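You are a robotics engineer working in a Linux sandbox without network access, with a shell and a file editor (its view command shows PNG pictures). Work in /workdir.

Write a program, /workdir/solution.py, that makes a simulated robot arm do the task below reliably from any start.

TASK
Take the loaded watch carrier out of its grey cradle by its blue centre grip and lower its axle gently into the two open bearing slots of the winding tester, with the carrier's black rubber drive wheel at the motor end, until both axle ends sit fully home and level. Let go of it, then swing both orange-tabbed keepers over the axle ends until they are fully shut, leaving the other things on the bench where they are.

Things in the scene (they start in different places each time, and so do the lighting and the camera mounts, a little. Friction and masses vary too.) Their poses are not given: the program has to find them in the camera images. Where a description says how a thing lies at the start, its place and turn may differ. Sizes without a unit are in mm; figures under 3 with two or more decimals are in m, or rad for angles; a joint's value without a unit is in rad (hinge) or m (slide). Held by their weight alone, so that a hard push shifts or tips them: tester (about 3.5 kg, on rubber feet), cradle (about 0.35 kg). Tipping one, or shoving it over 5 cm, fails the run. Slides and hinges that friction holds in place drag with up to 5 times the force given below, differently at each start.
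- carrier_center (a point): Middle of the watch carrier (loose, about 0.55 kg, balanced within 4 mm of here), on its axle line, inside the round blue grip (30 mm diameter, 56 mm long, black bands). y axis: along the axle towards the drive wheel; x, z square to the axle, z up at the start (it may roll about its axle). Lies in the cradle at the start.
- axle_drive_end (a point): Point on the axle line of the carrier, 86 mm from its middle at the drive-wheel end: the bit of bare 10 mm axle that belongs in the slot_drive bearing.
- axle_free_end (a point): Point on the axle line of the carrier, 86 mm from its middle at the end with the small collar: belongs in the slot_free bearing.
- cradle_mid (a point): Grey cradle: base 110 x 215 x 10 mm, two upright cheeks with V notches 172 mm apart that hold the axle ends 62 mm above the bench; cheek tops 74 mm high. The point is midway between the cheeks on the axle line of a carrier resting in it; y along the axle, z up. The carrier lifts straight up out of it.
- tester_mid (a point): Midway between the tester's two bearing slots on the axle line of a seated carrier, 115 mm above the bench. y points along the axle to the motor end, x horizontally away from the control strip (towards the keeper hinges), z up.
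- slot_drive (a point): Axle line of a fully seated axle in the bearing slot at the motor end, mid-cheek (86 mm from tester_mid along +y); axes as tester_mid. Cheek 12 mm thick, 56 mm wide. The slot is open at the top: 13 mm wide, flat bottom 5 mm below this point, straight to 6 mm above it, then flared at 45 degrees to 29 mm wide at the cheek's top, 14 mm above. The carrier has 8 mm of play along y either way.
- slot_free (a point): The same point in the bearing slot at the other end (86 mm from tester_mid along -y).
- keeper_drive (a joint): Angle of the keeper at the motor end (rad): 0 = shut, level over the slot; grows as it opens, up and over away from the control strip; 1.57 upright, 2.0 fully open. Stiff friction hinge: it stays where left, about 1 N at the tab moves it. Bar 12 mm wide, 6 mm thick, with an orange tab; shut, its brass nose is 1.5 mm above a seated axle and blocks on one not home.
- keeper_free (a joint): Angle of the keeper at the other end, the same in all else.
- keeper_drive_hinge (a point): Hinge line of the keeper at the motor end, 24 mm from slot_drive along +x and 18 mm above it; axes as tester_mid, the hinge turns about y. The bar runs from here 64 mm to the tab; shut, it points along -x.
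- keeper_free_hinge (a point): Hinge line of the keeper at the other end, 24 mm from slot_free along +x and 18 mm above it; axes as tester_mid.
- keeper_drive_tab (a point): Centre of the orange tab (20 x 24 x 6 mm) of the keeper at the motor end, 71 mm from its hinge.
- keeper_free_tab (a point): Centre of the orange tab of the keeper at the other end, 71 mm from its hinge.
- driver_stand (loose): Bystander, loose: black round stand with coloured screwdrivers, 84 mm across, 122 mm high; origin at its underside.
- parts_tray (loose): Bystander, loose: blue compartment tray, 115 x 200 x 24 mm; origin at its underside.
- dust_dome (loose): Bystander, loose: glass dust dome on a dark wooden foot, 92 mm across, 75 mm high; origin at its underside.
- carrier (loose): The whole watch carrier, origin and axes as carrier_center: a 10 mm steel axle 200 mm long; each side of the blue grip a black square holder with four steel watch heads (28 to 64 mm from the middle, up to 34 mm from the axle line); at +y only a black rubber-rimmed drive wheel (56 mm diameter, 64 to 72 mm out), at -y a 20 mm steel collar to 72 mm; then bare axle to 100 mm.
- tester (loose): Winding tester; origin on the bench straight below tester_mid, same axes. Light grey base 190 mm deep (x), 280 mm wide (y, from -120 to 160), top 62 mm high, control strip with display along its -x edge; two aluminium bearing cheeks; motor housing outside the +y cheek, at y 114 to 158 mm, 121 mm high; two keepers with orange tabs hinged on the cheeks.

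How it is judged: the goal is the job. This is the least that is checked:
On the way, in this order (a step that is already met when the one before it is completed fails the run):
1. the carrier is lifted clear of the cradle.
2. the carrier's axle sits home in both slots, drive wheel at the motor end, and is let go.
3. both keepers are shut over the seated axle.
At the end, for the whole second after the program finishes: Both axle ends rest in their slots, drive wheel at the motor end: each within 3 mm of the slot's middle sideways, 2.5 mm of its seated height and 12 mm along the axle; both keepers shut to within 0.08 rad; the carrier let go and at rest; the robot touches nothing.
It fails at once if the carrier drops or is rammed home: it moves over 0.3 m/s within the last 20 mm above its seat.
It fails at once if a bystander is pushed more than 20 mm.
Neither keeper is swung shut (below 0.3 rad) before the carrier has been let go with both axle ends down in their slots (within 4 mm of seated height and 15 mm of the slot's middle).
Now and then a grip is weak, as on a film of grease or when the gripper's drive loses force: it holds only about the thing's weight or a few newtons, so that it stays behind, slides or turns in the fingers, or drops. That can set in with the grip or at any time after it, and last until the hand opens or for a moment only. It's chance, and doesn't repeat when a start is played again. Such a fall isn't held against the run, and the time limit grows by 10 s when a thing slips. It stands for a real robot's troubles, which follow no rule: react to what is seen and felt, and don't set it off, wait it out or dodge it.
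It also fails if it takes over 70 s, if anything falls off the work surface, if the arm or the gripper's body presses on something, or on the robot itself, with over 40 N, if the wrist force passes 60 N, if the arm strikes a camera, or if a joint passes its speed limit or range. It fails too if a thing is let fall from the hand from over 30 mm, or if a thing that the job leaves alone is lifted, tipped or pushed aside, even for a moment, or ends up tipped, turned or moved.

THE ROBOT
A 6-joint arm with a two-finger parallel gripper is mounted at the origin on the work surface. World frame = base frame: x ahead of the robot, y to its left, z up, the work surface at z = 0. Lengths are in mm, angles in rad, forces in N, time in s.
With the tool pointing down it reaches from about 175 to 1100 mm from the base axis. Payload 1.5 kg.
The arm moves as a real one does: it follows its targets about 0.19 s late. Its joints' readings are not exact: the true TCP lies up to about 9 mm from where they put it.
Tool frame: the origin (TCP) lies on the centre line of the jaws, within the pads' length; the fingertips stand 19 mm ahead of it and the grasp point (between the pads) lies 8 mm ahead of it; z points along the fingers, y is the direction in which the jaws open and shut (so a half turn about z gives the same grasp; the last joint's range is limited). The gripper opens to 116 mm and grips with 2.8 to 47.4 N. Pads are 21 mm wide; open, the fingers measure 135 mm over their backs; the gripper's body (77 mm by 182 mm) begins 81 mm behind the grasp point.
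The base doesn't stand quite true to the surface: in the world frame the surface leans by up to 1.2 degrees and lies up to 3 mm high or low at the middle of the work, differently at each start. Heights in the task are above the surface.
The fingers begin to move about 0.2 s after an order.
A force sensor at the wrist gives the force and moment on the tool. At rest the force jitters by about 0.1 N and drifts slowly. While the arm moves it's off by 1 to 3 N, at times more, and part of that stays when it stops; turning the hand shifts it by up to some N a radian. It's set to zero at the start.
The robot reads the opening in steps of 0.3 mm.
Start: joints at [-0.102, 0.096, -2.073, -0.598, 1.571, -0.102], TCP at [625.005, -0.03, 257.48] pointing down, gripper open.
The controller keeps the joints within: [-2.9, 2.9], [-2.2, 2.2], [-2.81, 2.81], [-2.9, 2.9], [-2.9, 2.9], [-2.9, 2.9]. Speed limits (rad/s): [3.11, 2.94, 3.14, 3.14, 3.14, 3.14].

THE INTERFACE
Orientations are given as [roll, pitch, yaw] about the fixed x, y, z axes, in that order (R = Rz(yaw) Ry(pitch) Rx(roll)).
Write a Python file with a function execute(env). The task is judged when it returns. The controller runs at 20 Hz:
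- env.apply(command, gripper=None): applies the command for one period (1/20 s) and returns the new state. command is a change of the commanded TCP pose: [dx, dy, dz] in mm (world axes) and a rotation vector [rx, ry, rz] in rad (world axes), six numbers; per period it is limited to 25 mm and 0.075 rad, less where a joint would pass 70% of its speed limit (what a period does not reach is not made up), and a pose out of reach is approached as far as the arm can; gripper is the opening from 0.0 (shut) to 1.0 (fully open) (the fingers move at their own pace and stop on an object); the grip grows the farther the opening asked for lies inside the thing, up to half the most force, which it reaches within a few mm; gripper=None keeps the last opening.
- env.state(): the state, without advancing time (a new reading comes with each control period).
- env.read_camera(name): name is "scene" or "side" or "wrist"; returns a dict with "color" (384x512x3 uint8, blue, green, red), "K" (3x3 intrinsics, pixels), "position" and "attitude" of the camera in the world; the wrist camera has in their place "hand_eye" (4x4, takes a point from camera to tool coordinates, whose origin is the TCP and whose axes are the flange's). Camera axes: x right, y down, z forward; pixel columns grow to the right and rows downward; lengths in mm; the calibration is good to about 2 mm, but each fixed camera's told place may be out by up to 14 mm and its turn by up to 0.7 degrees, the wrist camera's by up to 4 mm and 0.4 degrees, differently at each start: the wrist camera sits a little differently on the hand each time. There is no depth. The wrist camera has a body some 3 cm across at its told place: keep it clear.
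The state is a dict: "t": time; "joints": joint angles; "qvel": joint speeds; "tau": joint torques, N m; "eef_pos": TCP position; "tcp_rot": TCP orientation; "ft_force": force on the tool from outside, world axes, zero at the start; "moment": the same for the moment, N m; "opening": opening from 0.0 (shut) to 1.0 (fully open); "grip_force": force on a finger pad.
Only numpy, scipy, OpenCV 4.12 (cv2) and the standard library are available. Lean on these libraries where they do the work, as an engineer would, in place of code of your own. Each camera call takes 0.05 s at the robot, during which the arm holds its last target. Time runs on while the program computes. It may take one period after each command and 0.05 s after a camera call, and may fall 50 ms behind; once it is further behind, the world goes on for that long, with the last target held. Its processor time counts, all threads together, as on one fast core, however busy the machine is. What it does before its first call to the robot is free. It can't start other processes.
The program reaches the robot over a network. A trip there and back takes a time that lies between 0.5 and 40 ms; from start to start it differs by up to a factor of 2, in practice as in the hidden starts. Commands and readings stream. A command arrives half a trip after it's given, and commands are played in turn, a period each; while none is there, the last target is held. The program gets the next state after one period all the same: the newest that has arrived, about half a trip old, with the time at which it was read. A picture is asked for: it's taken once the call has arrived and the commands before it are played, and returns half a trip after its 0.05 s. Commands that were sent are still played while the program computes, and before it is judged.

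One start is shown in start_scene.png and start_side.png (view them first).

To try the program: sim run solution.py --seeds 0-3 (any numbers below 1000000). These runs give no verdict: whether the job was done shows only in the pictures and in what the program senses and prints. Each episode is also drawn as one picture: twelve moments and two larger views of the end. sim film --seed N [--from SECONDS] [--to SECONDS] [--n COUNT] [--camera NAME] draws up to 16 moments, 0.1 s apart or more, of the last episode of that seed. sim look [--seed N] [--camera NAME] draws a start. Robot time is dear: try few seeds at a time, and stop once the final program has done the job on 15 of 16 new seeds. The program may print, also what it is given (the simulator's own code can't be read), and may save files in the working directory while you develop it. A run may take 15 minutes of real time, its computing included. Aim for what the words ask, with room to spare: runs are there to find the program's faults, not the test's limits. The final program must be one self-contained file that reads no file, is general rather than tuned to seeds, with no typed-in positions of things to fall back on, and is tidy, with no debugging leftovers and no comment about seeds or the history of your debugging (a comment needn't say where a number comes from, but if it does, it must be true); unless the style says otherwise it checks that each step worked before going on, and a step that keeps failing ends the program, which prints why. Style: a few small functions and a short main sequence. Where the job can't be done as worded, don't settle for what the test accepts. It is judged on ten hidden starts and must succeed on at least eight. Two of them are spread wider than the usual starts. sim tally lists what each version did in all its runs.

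View /workdir/start_scene.png

View /workdir/start_side.png

```bash
cd /workdir; ls -la; sim --help; sim run --help; sim look --help; sim film --help; nproc; python3 -c "import numpy, scipy, cv2; print(numpy.__version__, scipy.__version__, cv2.__version__)"; python3 -c "import matplotlib"
```

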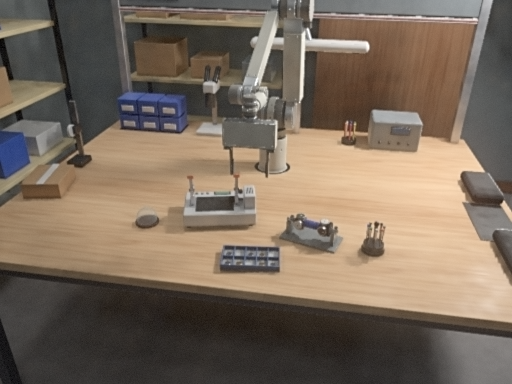

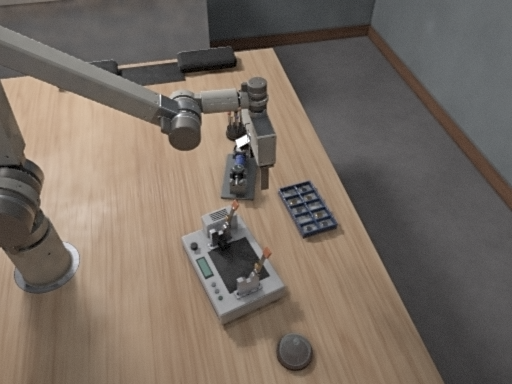

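```text
total 524
drwxr-xr-x  3 agent agent   4096 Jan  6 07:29 .
drwxr-xr-x 23 root  root    4096 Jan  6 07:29 ..
drwxr-xr-x  2 agent agent   4096 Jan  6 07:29 pics
-rw-r--r--  1 agent agent 256725 Jan  1  1970 start_scene.png
-rw-r--r--  1 agent agent 262152 Jan  1  1970 start_side.png
usage: sim [-h] {run,look,film,tally} ...

positional arguments:
  {run,look,film,tally}

options:
  -h, --help            show this help message and exit
usage: sim run [-h] [--seeds SEEDS] [--film] program

positional arguments:
  program

options:
  -h, --help     show this help message and exit
  --seeds SEEDS
  --film
usage: sim look [-h] [--seed SEED] [--camera CAMERA]

options:
  -h, --help       show this help message and exit
  --seed SEED
  --camera CAMERA
usage: sim film [-h] [--seed SEED] [--from START] [--to STOP] [--n N]
                [--camera CAMERA]

options:
  -h, --help       show this help message and exit
  --seed SEED
  --from START
  --to STOP
  --n N
  --camera CAMERA
4
2.3.5 1.16.1 4.12.0
Traceback (most recent call last):
  File "<string>", line 1, in <module>
    import matplotlib
ModuleNotFoundError: No module named 'matplotlib'
```

```bash
cd /workdir; for s in 0 1 2 3 4 5; do sim look --seed $s; done; sim look --seed 0 --camera wrist; ls -la pics; sim tally
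```

```text
picture: /workdir/pics/look_1.png
picture: /workdir/pics/look_2.png
picture: /workdir/pics/look_3.png
picture: /workdir/pics/look_4.png
picture: /workdir/pics/look_5.png
picture: /workdir/pics/look_6.png
picture: /workdir/pics/look_7.png
total 1812
drwxr-xr-x 2 agent agent   4096 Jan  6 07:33 .
drwxr-xr-x 3 agent agent   4096 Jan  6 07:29 ..
-rw-r--r-- 1 agent agent 257646 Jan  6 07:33 look_1.png
-rw-r--r-- 1 agent agent 248599 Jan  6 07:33 look_2.png
-rw-r--r-- 1 agent agent 259624 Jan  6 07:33 look_3.png
-rw-r--r-- 1 agent agent 259527 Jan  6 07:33 look_4.png
-rw-r--r-- 1 agent agent 258852 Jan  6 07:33 look_5.png
-rw-r--r-- 1 agent agent 259488 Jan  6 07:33 look_6.png
-rw-r--r-- 1 agent agent 288839 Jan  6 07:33 look_7.png
no runs yet
```

```bash
cd /workdir; for s in 6 7 8 9 10 11; do sim look --seed $s; done; python3 -c "
import cv2,numpy as np
I=[cv2.imread(f'pics/look_{i}.png') for i in [1,2,3,4,5,6,8,9,10,11,12,13]]
print(I[0].shape)
cv2.imwrite('m.png',np.vstack([np.hstack(I[i:i+4]) for i in (0,4,8)]))"
```

View /workdir/m.png

View /workdir/pics/look_7.png

```text
picture: /workdir/pics/look_8.png
picture: /workdir/pics/look_9.png
picture: /workdir/pics/look_10.png
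picture: /workdir/pics/look_11.png
picture: /workdir/pics/look_12.png
picture: /workdir/pics/look_13.png
(384, 512, 3)
```

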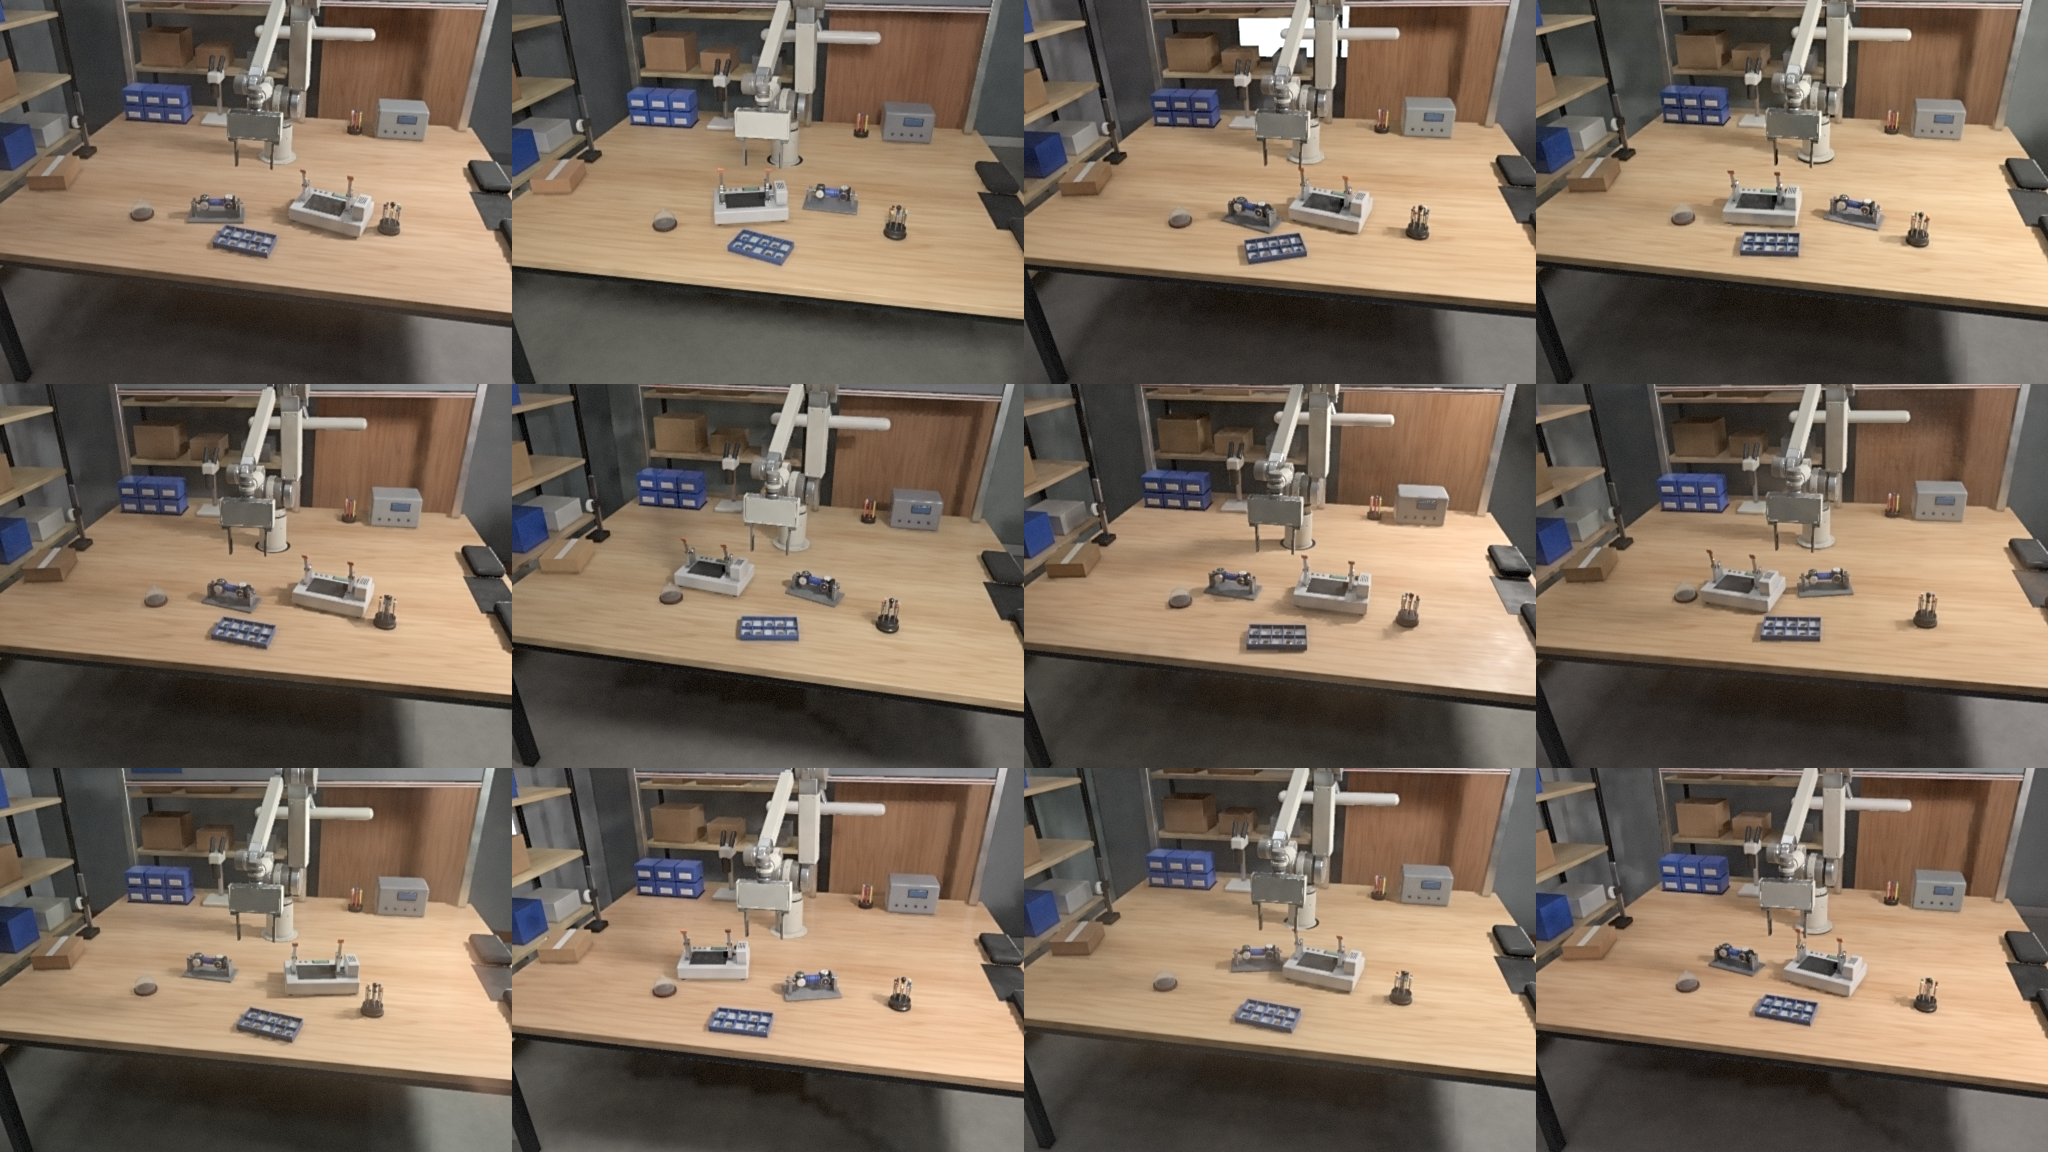

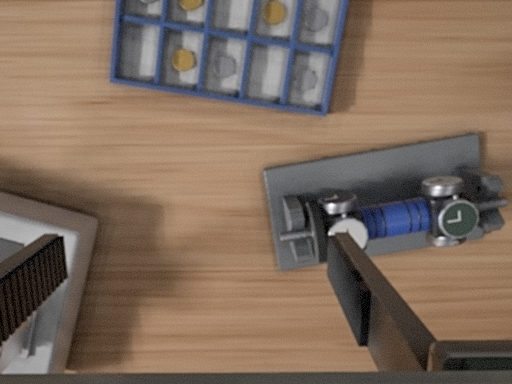

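```bash
cd /workdir; mkdir -p d; cat > probe.py <<'E'
import numpy as np, cv2, pickle, time, os
from scipy.spatial.transform import Rotation as Rot
def execute(env):
    np.set_printoptions(precision=3,suppress=True)
    s=env.state(); print(s)
    out=[]
    def snap(n):
        c=env.read_camera(n); out.append((n,c,env.state())); return c
    for n in ('scene','side','wrist'):
        c=snap(n); print(n,{k:v for k,v in c.items() if k!='color'})
    p=np.array(s['eef_pos'],float); R=Rot.from_euler('xyz',s['tcp_rot']); R0=R
    def go(pt,Rt):
        nonlocal p,R
        d=np.array(pt)-p; w=(Rt*R.inv()).as_rotvec()
        n=int(max(np.linalg.norm(d)/12,np.linalg.norm(w)/.04,1)*1.5)+2
        u=np.diff((1-np.cos(np.linspace(0,np.pi,n+1)))/2)
        for a in u: env.apply(np.r_[d*a,w*a])
        p=np.array(pt,float);R=Rt
        for i in range(12):
            s=env.apply(np.zeros(6))
            if i%3==2: print(round(s['t'],2),np.array(s['eef_pos'])-p,(Rot.from_euler('xyz',s['tcp_rot'])*R.inv()).as_rotvec(),np.array(s['ft_force']))
        print(np.array(s['joints']))
        snap('wrist')
    go([520,0,450],R0)
    snap('scene');snap('side')
    go([520,170,300],R0)
    go([520,-170,300],R0)
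    go([560,-170,300],Rot.from_euler('z',np.pi/2)*R0)
    go([560,170,300],Rot.from_euler('z',np.pi/2)*R0)
    go([560,170,300],Rot.from_euler('z',-np.pi/2+.01)*R0) if 0 else None
    pickle.dump(out,open('d/probe_%d.pkl'%len(os.listdir('d')),'wb'))
E
sim run probe.py --seeds 0-1; ls d
```

```text
seed 0: ran (15.48 s)
  peaks (forces smoothed over 0.04 s; joint_speed as a share of its limit): {'wrist_N': 0.82, 'joint_speed': 0.25}
  printed:
    {'t': 0.0, 'joints': array([-0.103,  0.096, -2.074, -0.597,  1.571, -0.103]), 'qvel': array([ 0.001, -0.001, -0.002, -0.001, -0.001,  0.   ]), 'tau': array([ -0.207, -28.263,  20.934,  -2.417,  -0.019,   0.015]), 'eef_pos': array([624.567,   0.011, 256.706]), 'tcp_rot': array([-3.141,  0.002,  0.   ]), 'ft_force': array([0., 0., 0.]), 'moment': array([-0.   , -0.001,  0.001]), 'grip_force': 0.0, 'opening': 1.000086192035856}
    scene {'K': array([[447.863,   0.   , 260.623],
           [  0.   , 447.863, 193.246],
           [  0.   ,   0.   ,   1.   ]]), 'position': array([2021.295,  246.894,  943.259]), 'attitude': array([-2.077, -0.024,  1.737])}
    side {'K': array([[443.481,   0.   , 254.301],
           [  0.   , 443.481, 194.401],
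           [  0.   ,   0.   ,   1.   ]]), 'position': array([ 435.11 , -860.838, 1042.718]), 'attitude': array([-2.366,  0.004, -0.204])}
    wrist {'K': array([[423.668,   0.   , 247.891],
           [  0.   , 423.668, 193.114],
           [  0.   ,   0.   ,   1.   ]]), 'hand_eye': array([[  -0.   ,   -0.973,   -0.23 ,   67.437],
           [   1.   ,   -0.   ,    0.   ,   23.798],
           [  -0.   ,   -0.23 ,    0.973, -160.233],
           [   0.   ,    0.   ,    0.   ,    1.   ]])}
    1.83 [ 1.802  0.768 -1.594] [-0.    -0.004  0.001] [-0.099  0.134  0.156]
    1.98 [ 0.66   0.219 -0.419] [-0.    -0.001  0.   ] [ 0.234  0.215 -0.413]
    2.13 [ 0.443  0.011 -0.406] [ 0.  0. -0.] [ 0.037  0.401 -0.592]
    2.28 [ 0.546 -0.044 -0.039] [ 0. -0. -0.] [-0.09   0.462 -0.506]
    [-0.123 -0.303 -2.007 -0.132  1.571 -0.123]
    4.18 [ 0.176 -2.281  2.505] [-0.    -0.     0.001] [-0.059 -0.032 -0.449]
    4.33 [ 0.56  -0.656  1.499] [-0.    -0.002 -0.   ] [-0.103  0.088 -0.374]
    4.48 [ 0.726 -0.499  1.54 ] [ 0.    -0.003 -0.001] [-0.116  0.083 -0.429]
    4.63 [ 0.574 -0.335  1.122] [-0.    -0.002 -0.001] [-0.139  0.074 -0.275]
    [ 0.198 -0.128 -2.189 -0.491  1.571  0.199]
    7.07 [-0.032  2.461  0.323] [ 0.    -0.    -0.001] [-0.404 -0.118 -0.086]
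    7.22 [0.223 0.808 0.535] [ 0.    -0.001  0.   ] [-0.211  0.53  -0.169]
    7.37 [0.372 0.549 0.715] [-0.    -0.001  0.001] [-0.028  0.331 -0.263]
    7.52 [0.437 0.317 0.743] [-0.    -0.001  0.001] [ 0.151  0.2   -0.307]
    [-0.432 -0.128 -2.19  -0.491  1.571 -0.433]
    10.75 [-0.108 -1.366  0.755] [ 0.002 -0.    -0.009] [-10.581  -7.116   0.153]
    10.9 [ 0.316 -0.378  0.801] [ 0.002 -0.    -0.002] [-10.32   -6.862  -0.024]
    11.05 [ 0.42  -0.068  0.796] [ 0.002 -0.    -0.   ] [-10.313  -6.828  -0.306]
    11.2 [ 0.439 -0.008  0.774] [ 0.002 -0.     0.   ] [-10.467  -6.914  -0.404]
    [-0.404 -0.042 -2.112 -0.499  1.571 -1.975]
    13.63 [ 0.117 -2.366  0.495] [0.001 0.    0.001] [-10.452  -7.177  -0.652]
    13.78 [ 0.309 -0.799  0.63 ] [ 0.001  0.    -0.   ] [-10.132  -7.007  -0.295]
    13.93 [ 0.423 -0.559  0.759] [ 0.002 -0.    -0.001] [-10.366  -6.948  -0.174]
    14.08 [ 0.459 -0.358  0.78 ] [ 0.002 -0.    -0.001] [-10.418  -6.843  -0.108]
    [ 0.185 -0.042 -2.112 -0.499  1.571 -1.386]
seed 1: ran (15.5 s, 0.05 s of it while the program computed)
  peaks (forces smoothed over 0.04 s; joint_speed as a share of its limit): {'wrist_N': 0.82, 'joint_speed': 0.25}
  printed:
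    {'t': 0.0, 'joints': array([-0.102,  0.096, -2.074, -0.597,  1.571, -0.102]), 'qvel': array([-0.   ,  0.   , -0.001, -0.   ,  0.001,  0.001]), 'tau': array([ -0.028, -27.662,  16.667,  -2.424,   0.037,   0.036]), 'eef_pos': array([624.553,   0.021, 256.684]), 'tcp_rot': array([-3.141,  0.002, -0.   ]), 'ft_force': array([0., 0., 0.]), 'moment': array([0.011, 0.007, 0.004]), 'grip_force': 0.0, 'opening': 1.000086192035856}
    scene {'K': array([[447.863,   0.   , 260.623],
           [  0.   , 447.863, 193.246],
           [  0.   ,   0.   ,   1.   ]]), 'position': array([2041.784,  239.271,  868.43 ]), 'attitude': array([-2.049, -0.013,  1.723])}
    side {'K': array([[443.481,   0.   , 254.301],
           [  0.   , 443.481, 194.401],
           [  0.   ,   0.   ,   1.   ]]), 'position': array([ 452.213, -834.51 , 1068.611]), 'attitude': array([-2.397,  0.038, -0.233])}
    wrist {'K': array([[423.668,   0.   , 247.891],
           [  0.   , 423.668, 193.114],
           [  0.   ,   0.   ,   1.   ]]), 'hand_eye': array([[  -0.   ,   -0.973,   -0.23 ,   67.437],
           [   1.   ,   -0.   ,    0.   ,   23.798],
           [  -0.   ,   -0.23 ,    0.973, -160.234],
           [   0.   ,    0.   ,    0.   ,    1.   ]])}
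    1.82 [ 1.32   0.837 -2.741] [-0.    -0.002  0.001] [-0.211  0.493  0.781]
    1.98 [ 0.5    0.257 -0.794] [-0. -0.  0.] [0.198 0.233 0.151]
    2.12 [ 0.367  0.014 -0.54 ] [0. 0. 0.] [0.16  0.197 0.068]
    2.27 [ 0.518 -0.05  -0.108] [ 0. -0. -0.] [0.29  0.263 0.027]
    [-0.123 -0.303 -2.007 -0.132  1.571 -0.123]
    4.17 [ 0.19  -2.288  2.525] [-0.    -0.     0.001] [-0.078  0.515 -0.243]
    4.32 [ 0.576 -0.697  1.523] [-0.    -0.002 -0.   ] [ 0.12   0.177 -0.076]
    4.47 [ 0.72  -0.483  1.53 ] [ 0.    -0.003 -0.001] [-0.235  0.218 -0.241]
    4.62 [ 0.602 -0.341  1.164] [-0.    -0.002 -0.001] [-0.145  0.105 -0.14 ]
    [ 0.198 -0.128 -2.189 -0.491  1.571  0.199]
    7.05 [-0.019  2.446  0.342] [ 0.    -0.    -0.001] [ 0.614 -0.132 -0.376]
    7.2 [0.236 0.812 0.559] [ 0.    -0.001  0.   ] [-0.213  0.049 -0.103]
    7.35 [0.388 0.519 0.756] [-0.    -0.001  0.001] [-0.288 -0.051  0.08 ]
    7.5 [0.452 0.284 0.794] [-0.    -0.002  0.001] [-0.278  0.164  0.229]
    [-0.432 -0.128 -2.19  -0.491  1.571 -0.433]
    10.72 [-0.091 -1.395  0.765] [ 0.002 -0.    -0.009] [ 1.287  8.247 -0.222]
    10.88 [ 0.308 -0.399  0.795] [ 0.002 -0.    -0.002] [1.483 8.581 0.124]
    11.03 [ 0.42  -0.068  0.802] [ 0.002 -0.    -0.   ] [ 1.501  8.591 -0.025]
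    11.18 [ 0.448 -0.008  0.792] [ 0.002 -0.     0.   ] [ 1.536  8.554 -0.111]
    [-0.404 -0.042 -2.112 -0.499  1.571 -1.975]
    13.61 [ 0.13  -2.383  0.499] [0.002 0.    0.001] [ 1.292  8.33  -0.172]
    13.76 [ 0.308 -0.805  0.627] [ 0.002  0.    -0.   ] [ 1.278  8.656 -0.089]
    13.91 [ 0.424 -0.571  0.772] [ 0.002 -0.    -0.001] [ 1.326  8.58  -0.344]
    14.06 [ 0.477 -0.357  0.814] [ 0.002 -0.    -0.001] [ 1.336  8.672 -0.326]
    [ 0.185 -0.042 -2.112 -0.499  1.571 -1.386]
seed 0 drawn, picture: /workdir/pics/film_2_0.png
seed 1 drawn, picture: /workdir/pics/film_2_1.png
2 run
probe_0.pkl
probe_1.pkl
```

```bash
cd /workdir; python3 -c "
import cv2,numpy as np,pickle
for k in (0,1):
  D=pickle.load(open(f'd/probe_{k}.pkl','rb'))
  I=[c['color'] for n,c,s in D[1:]]
  cv2.imwrite(f'm{k}.png',np.vstack([np.hstack(I[i:i+3]) for i in (0,3,6)]))"
```

View /workdir/m0.png

View /workdir/m1.png

View /workdir/pics/film_2_0.png

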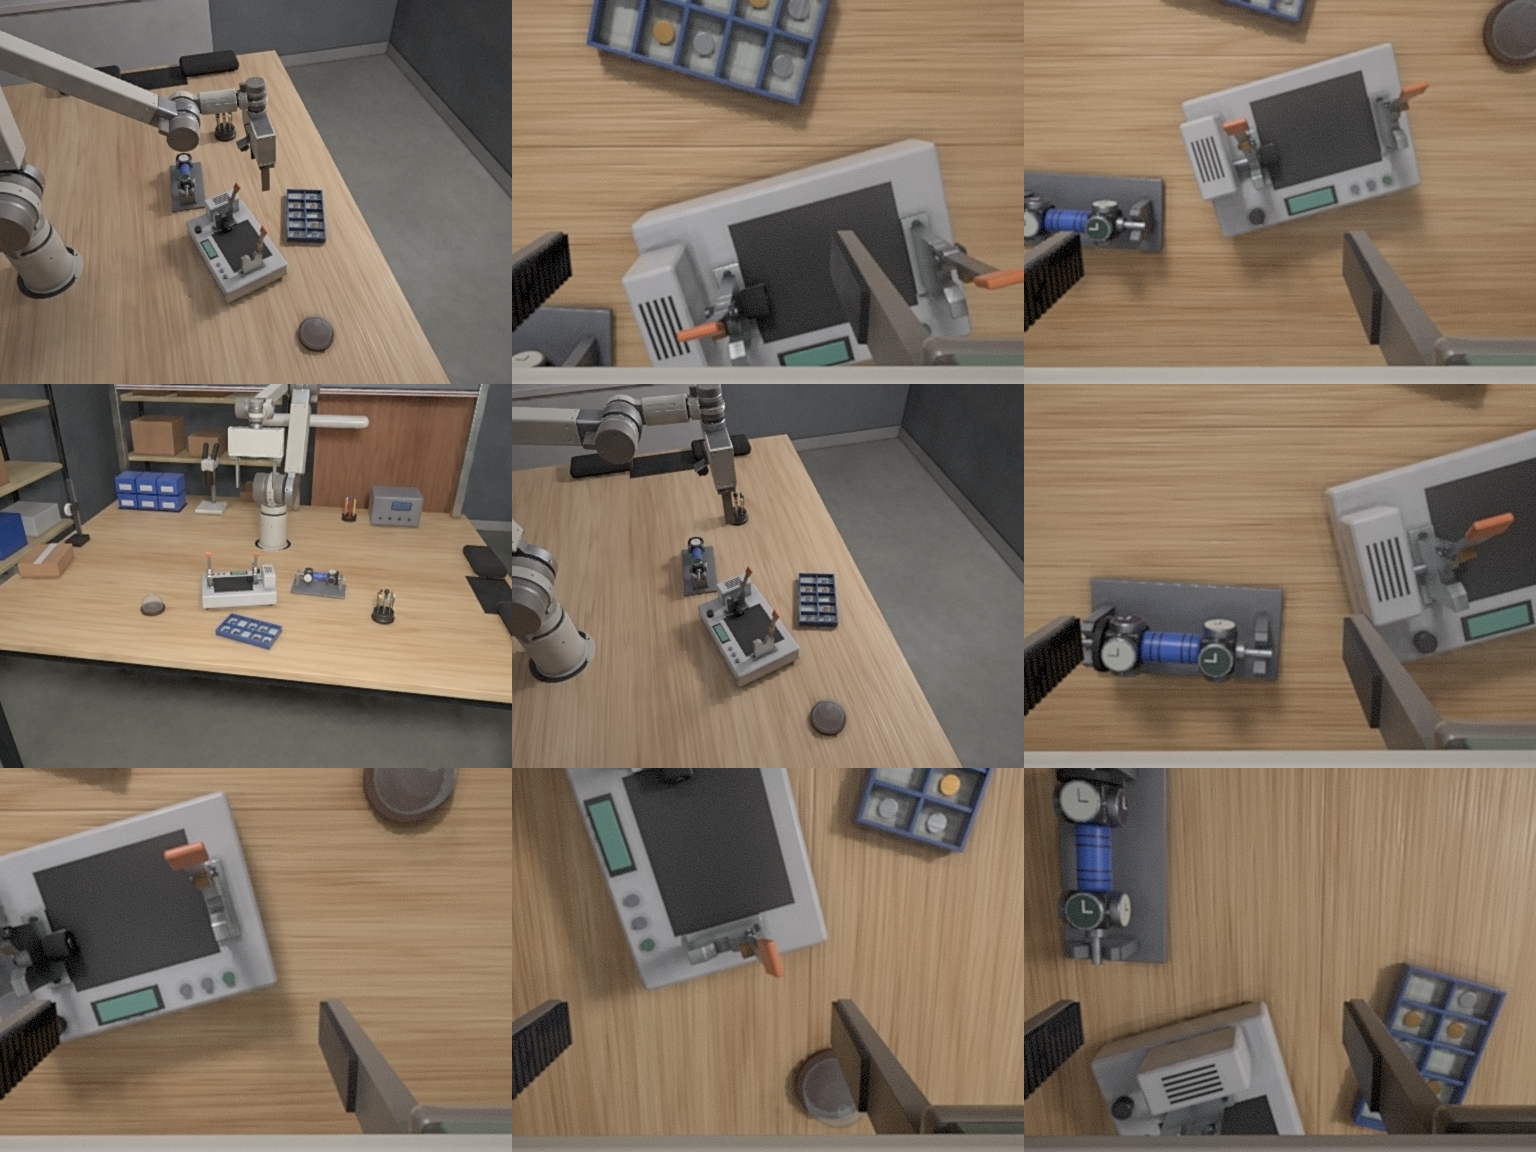

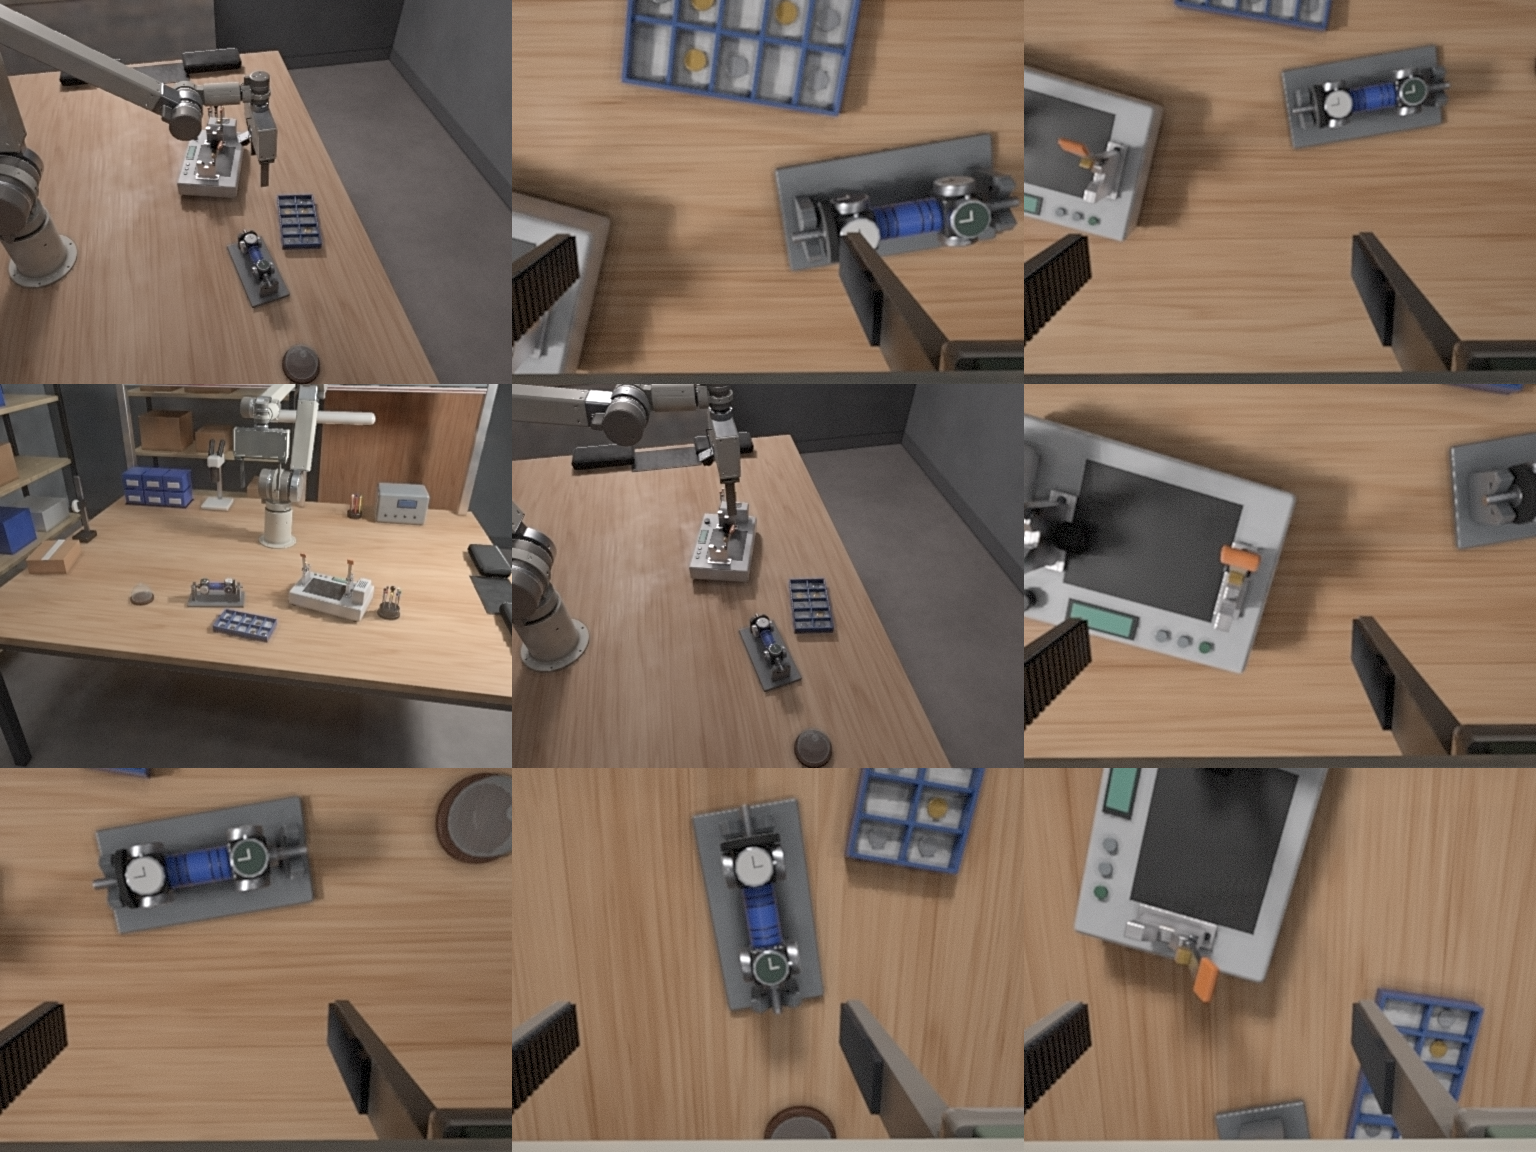

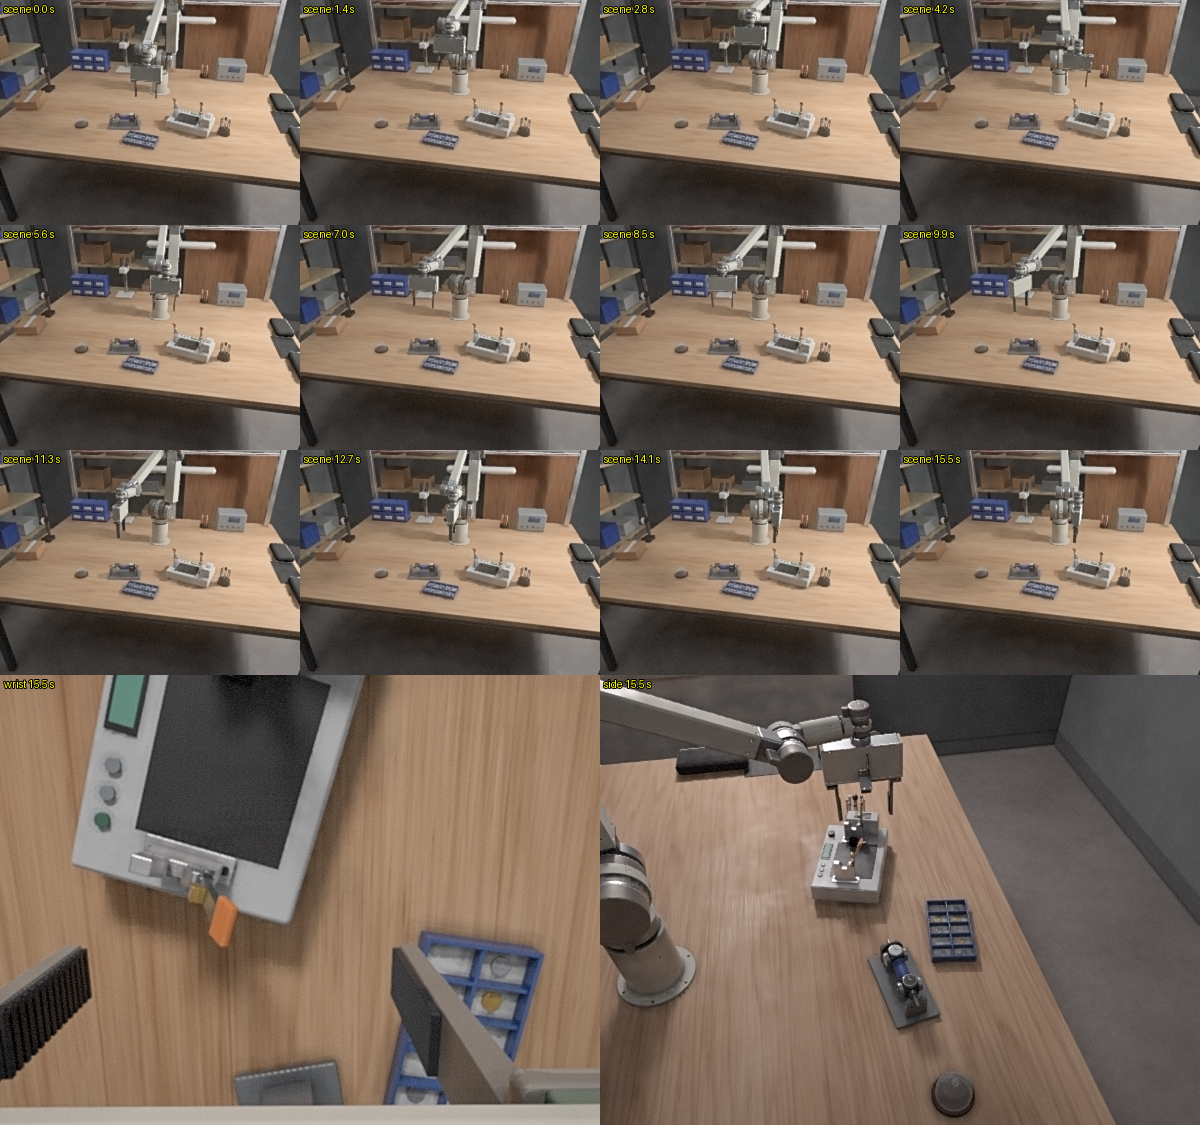

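```bash
cd /workdir; python3 -c "
import cv2,numpy as np,pickle
A=pickle.load(open('d/probe_0.pkl','rb'));B=pickle.load(open('d/probe_1.pkl','rb'))
z=lambda I,x,y,w,h,f:cv2.resize(I[y:y+h,x:x+w],None,fx=f,fy=f,interpolation=cv2.INTER_CUBIC)
a=A[8][1]['color'];b=B[8][1]['color']
cv2.imwrite('m0.png',np.vstack([np.hstack([z(I,0,214,120,170,4),z(I,300,214,212,170,4)]) for I in (a,b)]))
cv2.imwrite('m1.png',np.hstack([z(B[8][1]['color'],170,20,170,240,5),z(A[9][1]['color'],0,0,170,240,5)]))
cv2.imwrite('m2.png',z(A[7][1]['color'],0,0,330,300,4))
"
```

View /workdir/m0.png

View /workdir/m1.png

View /workdir/m2.png

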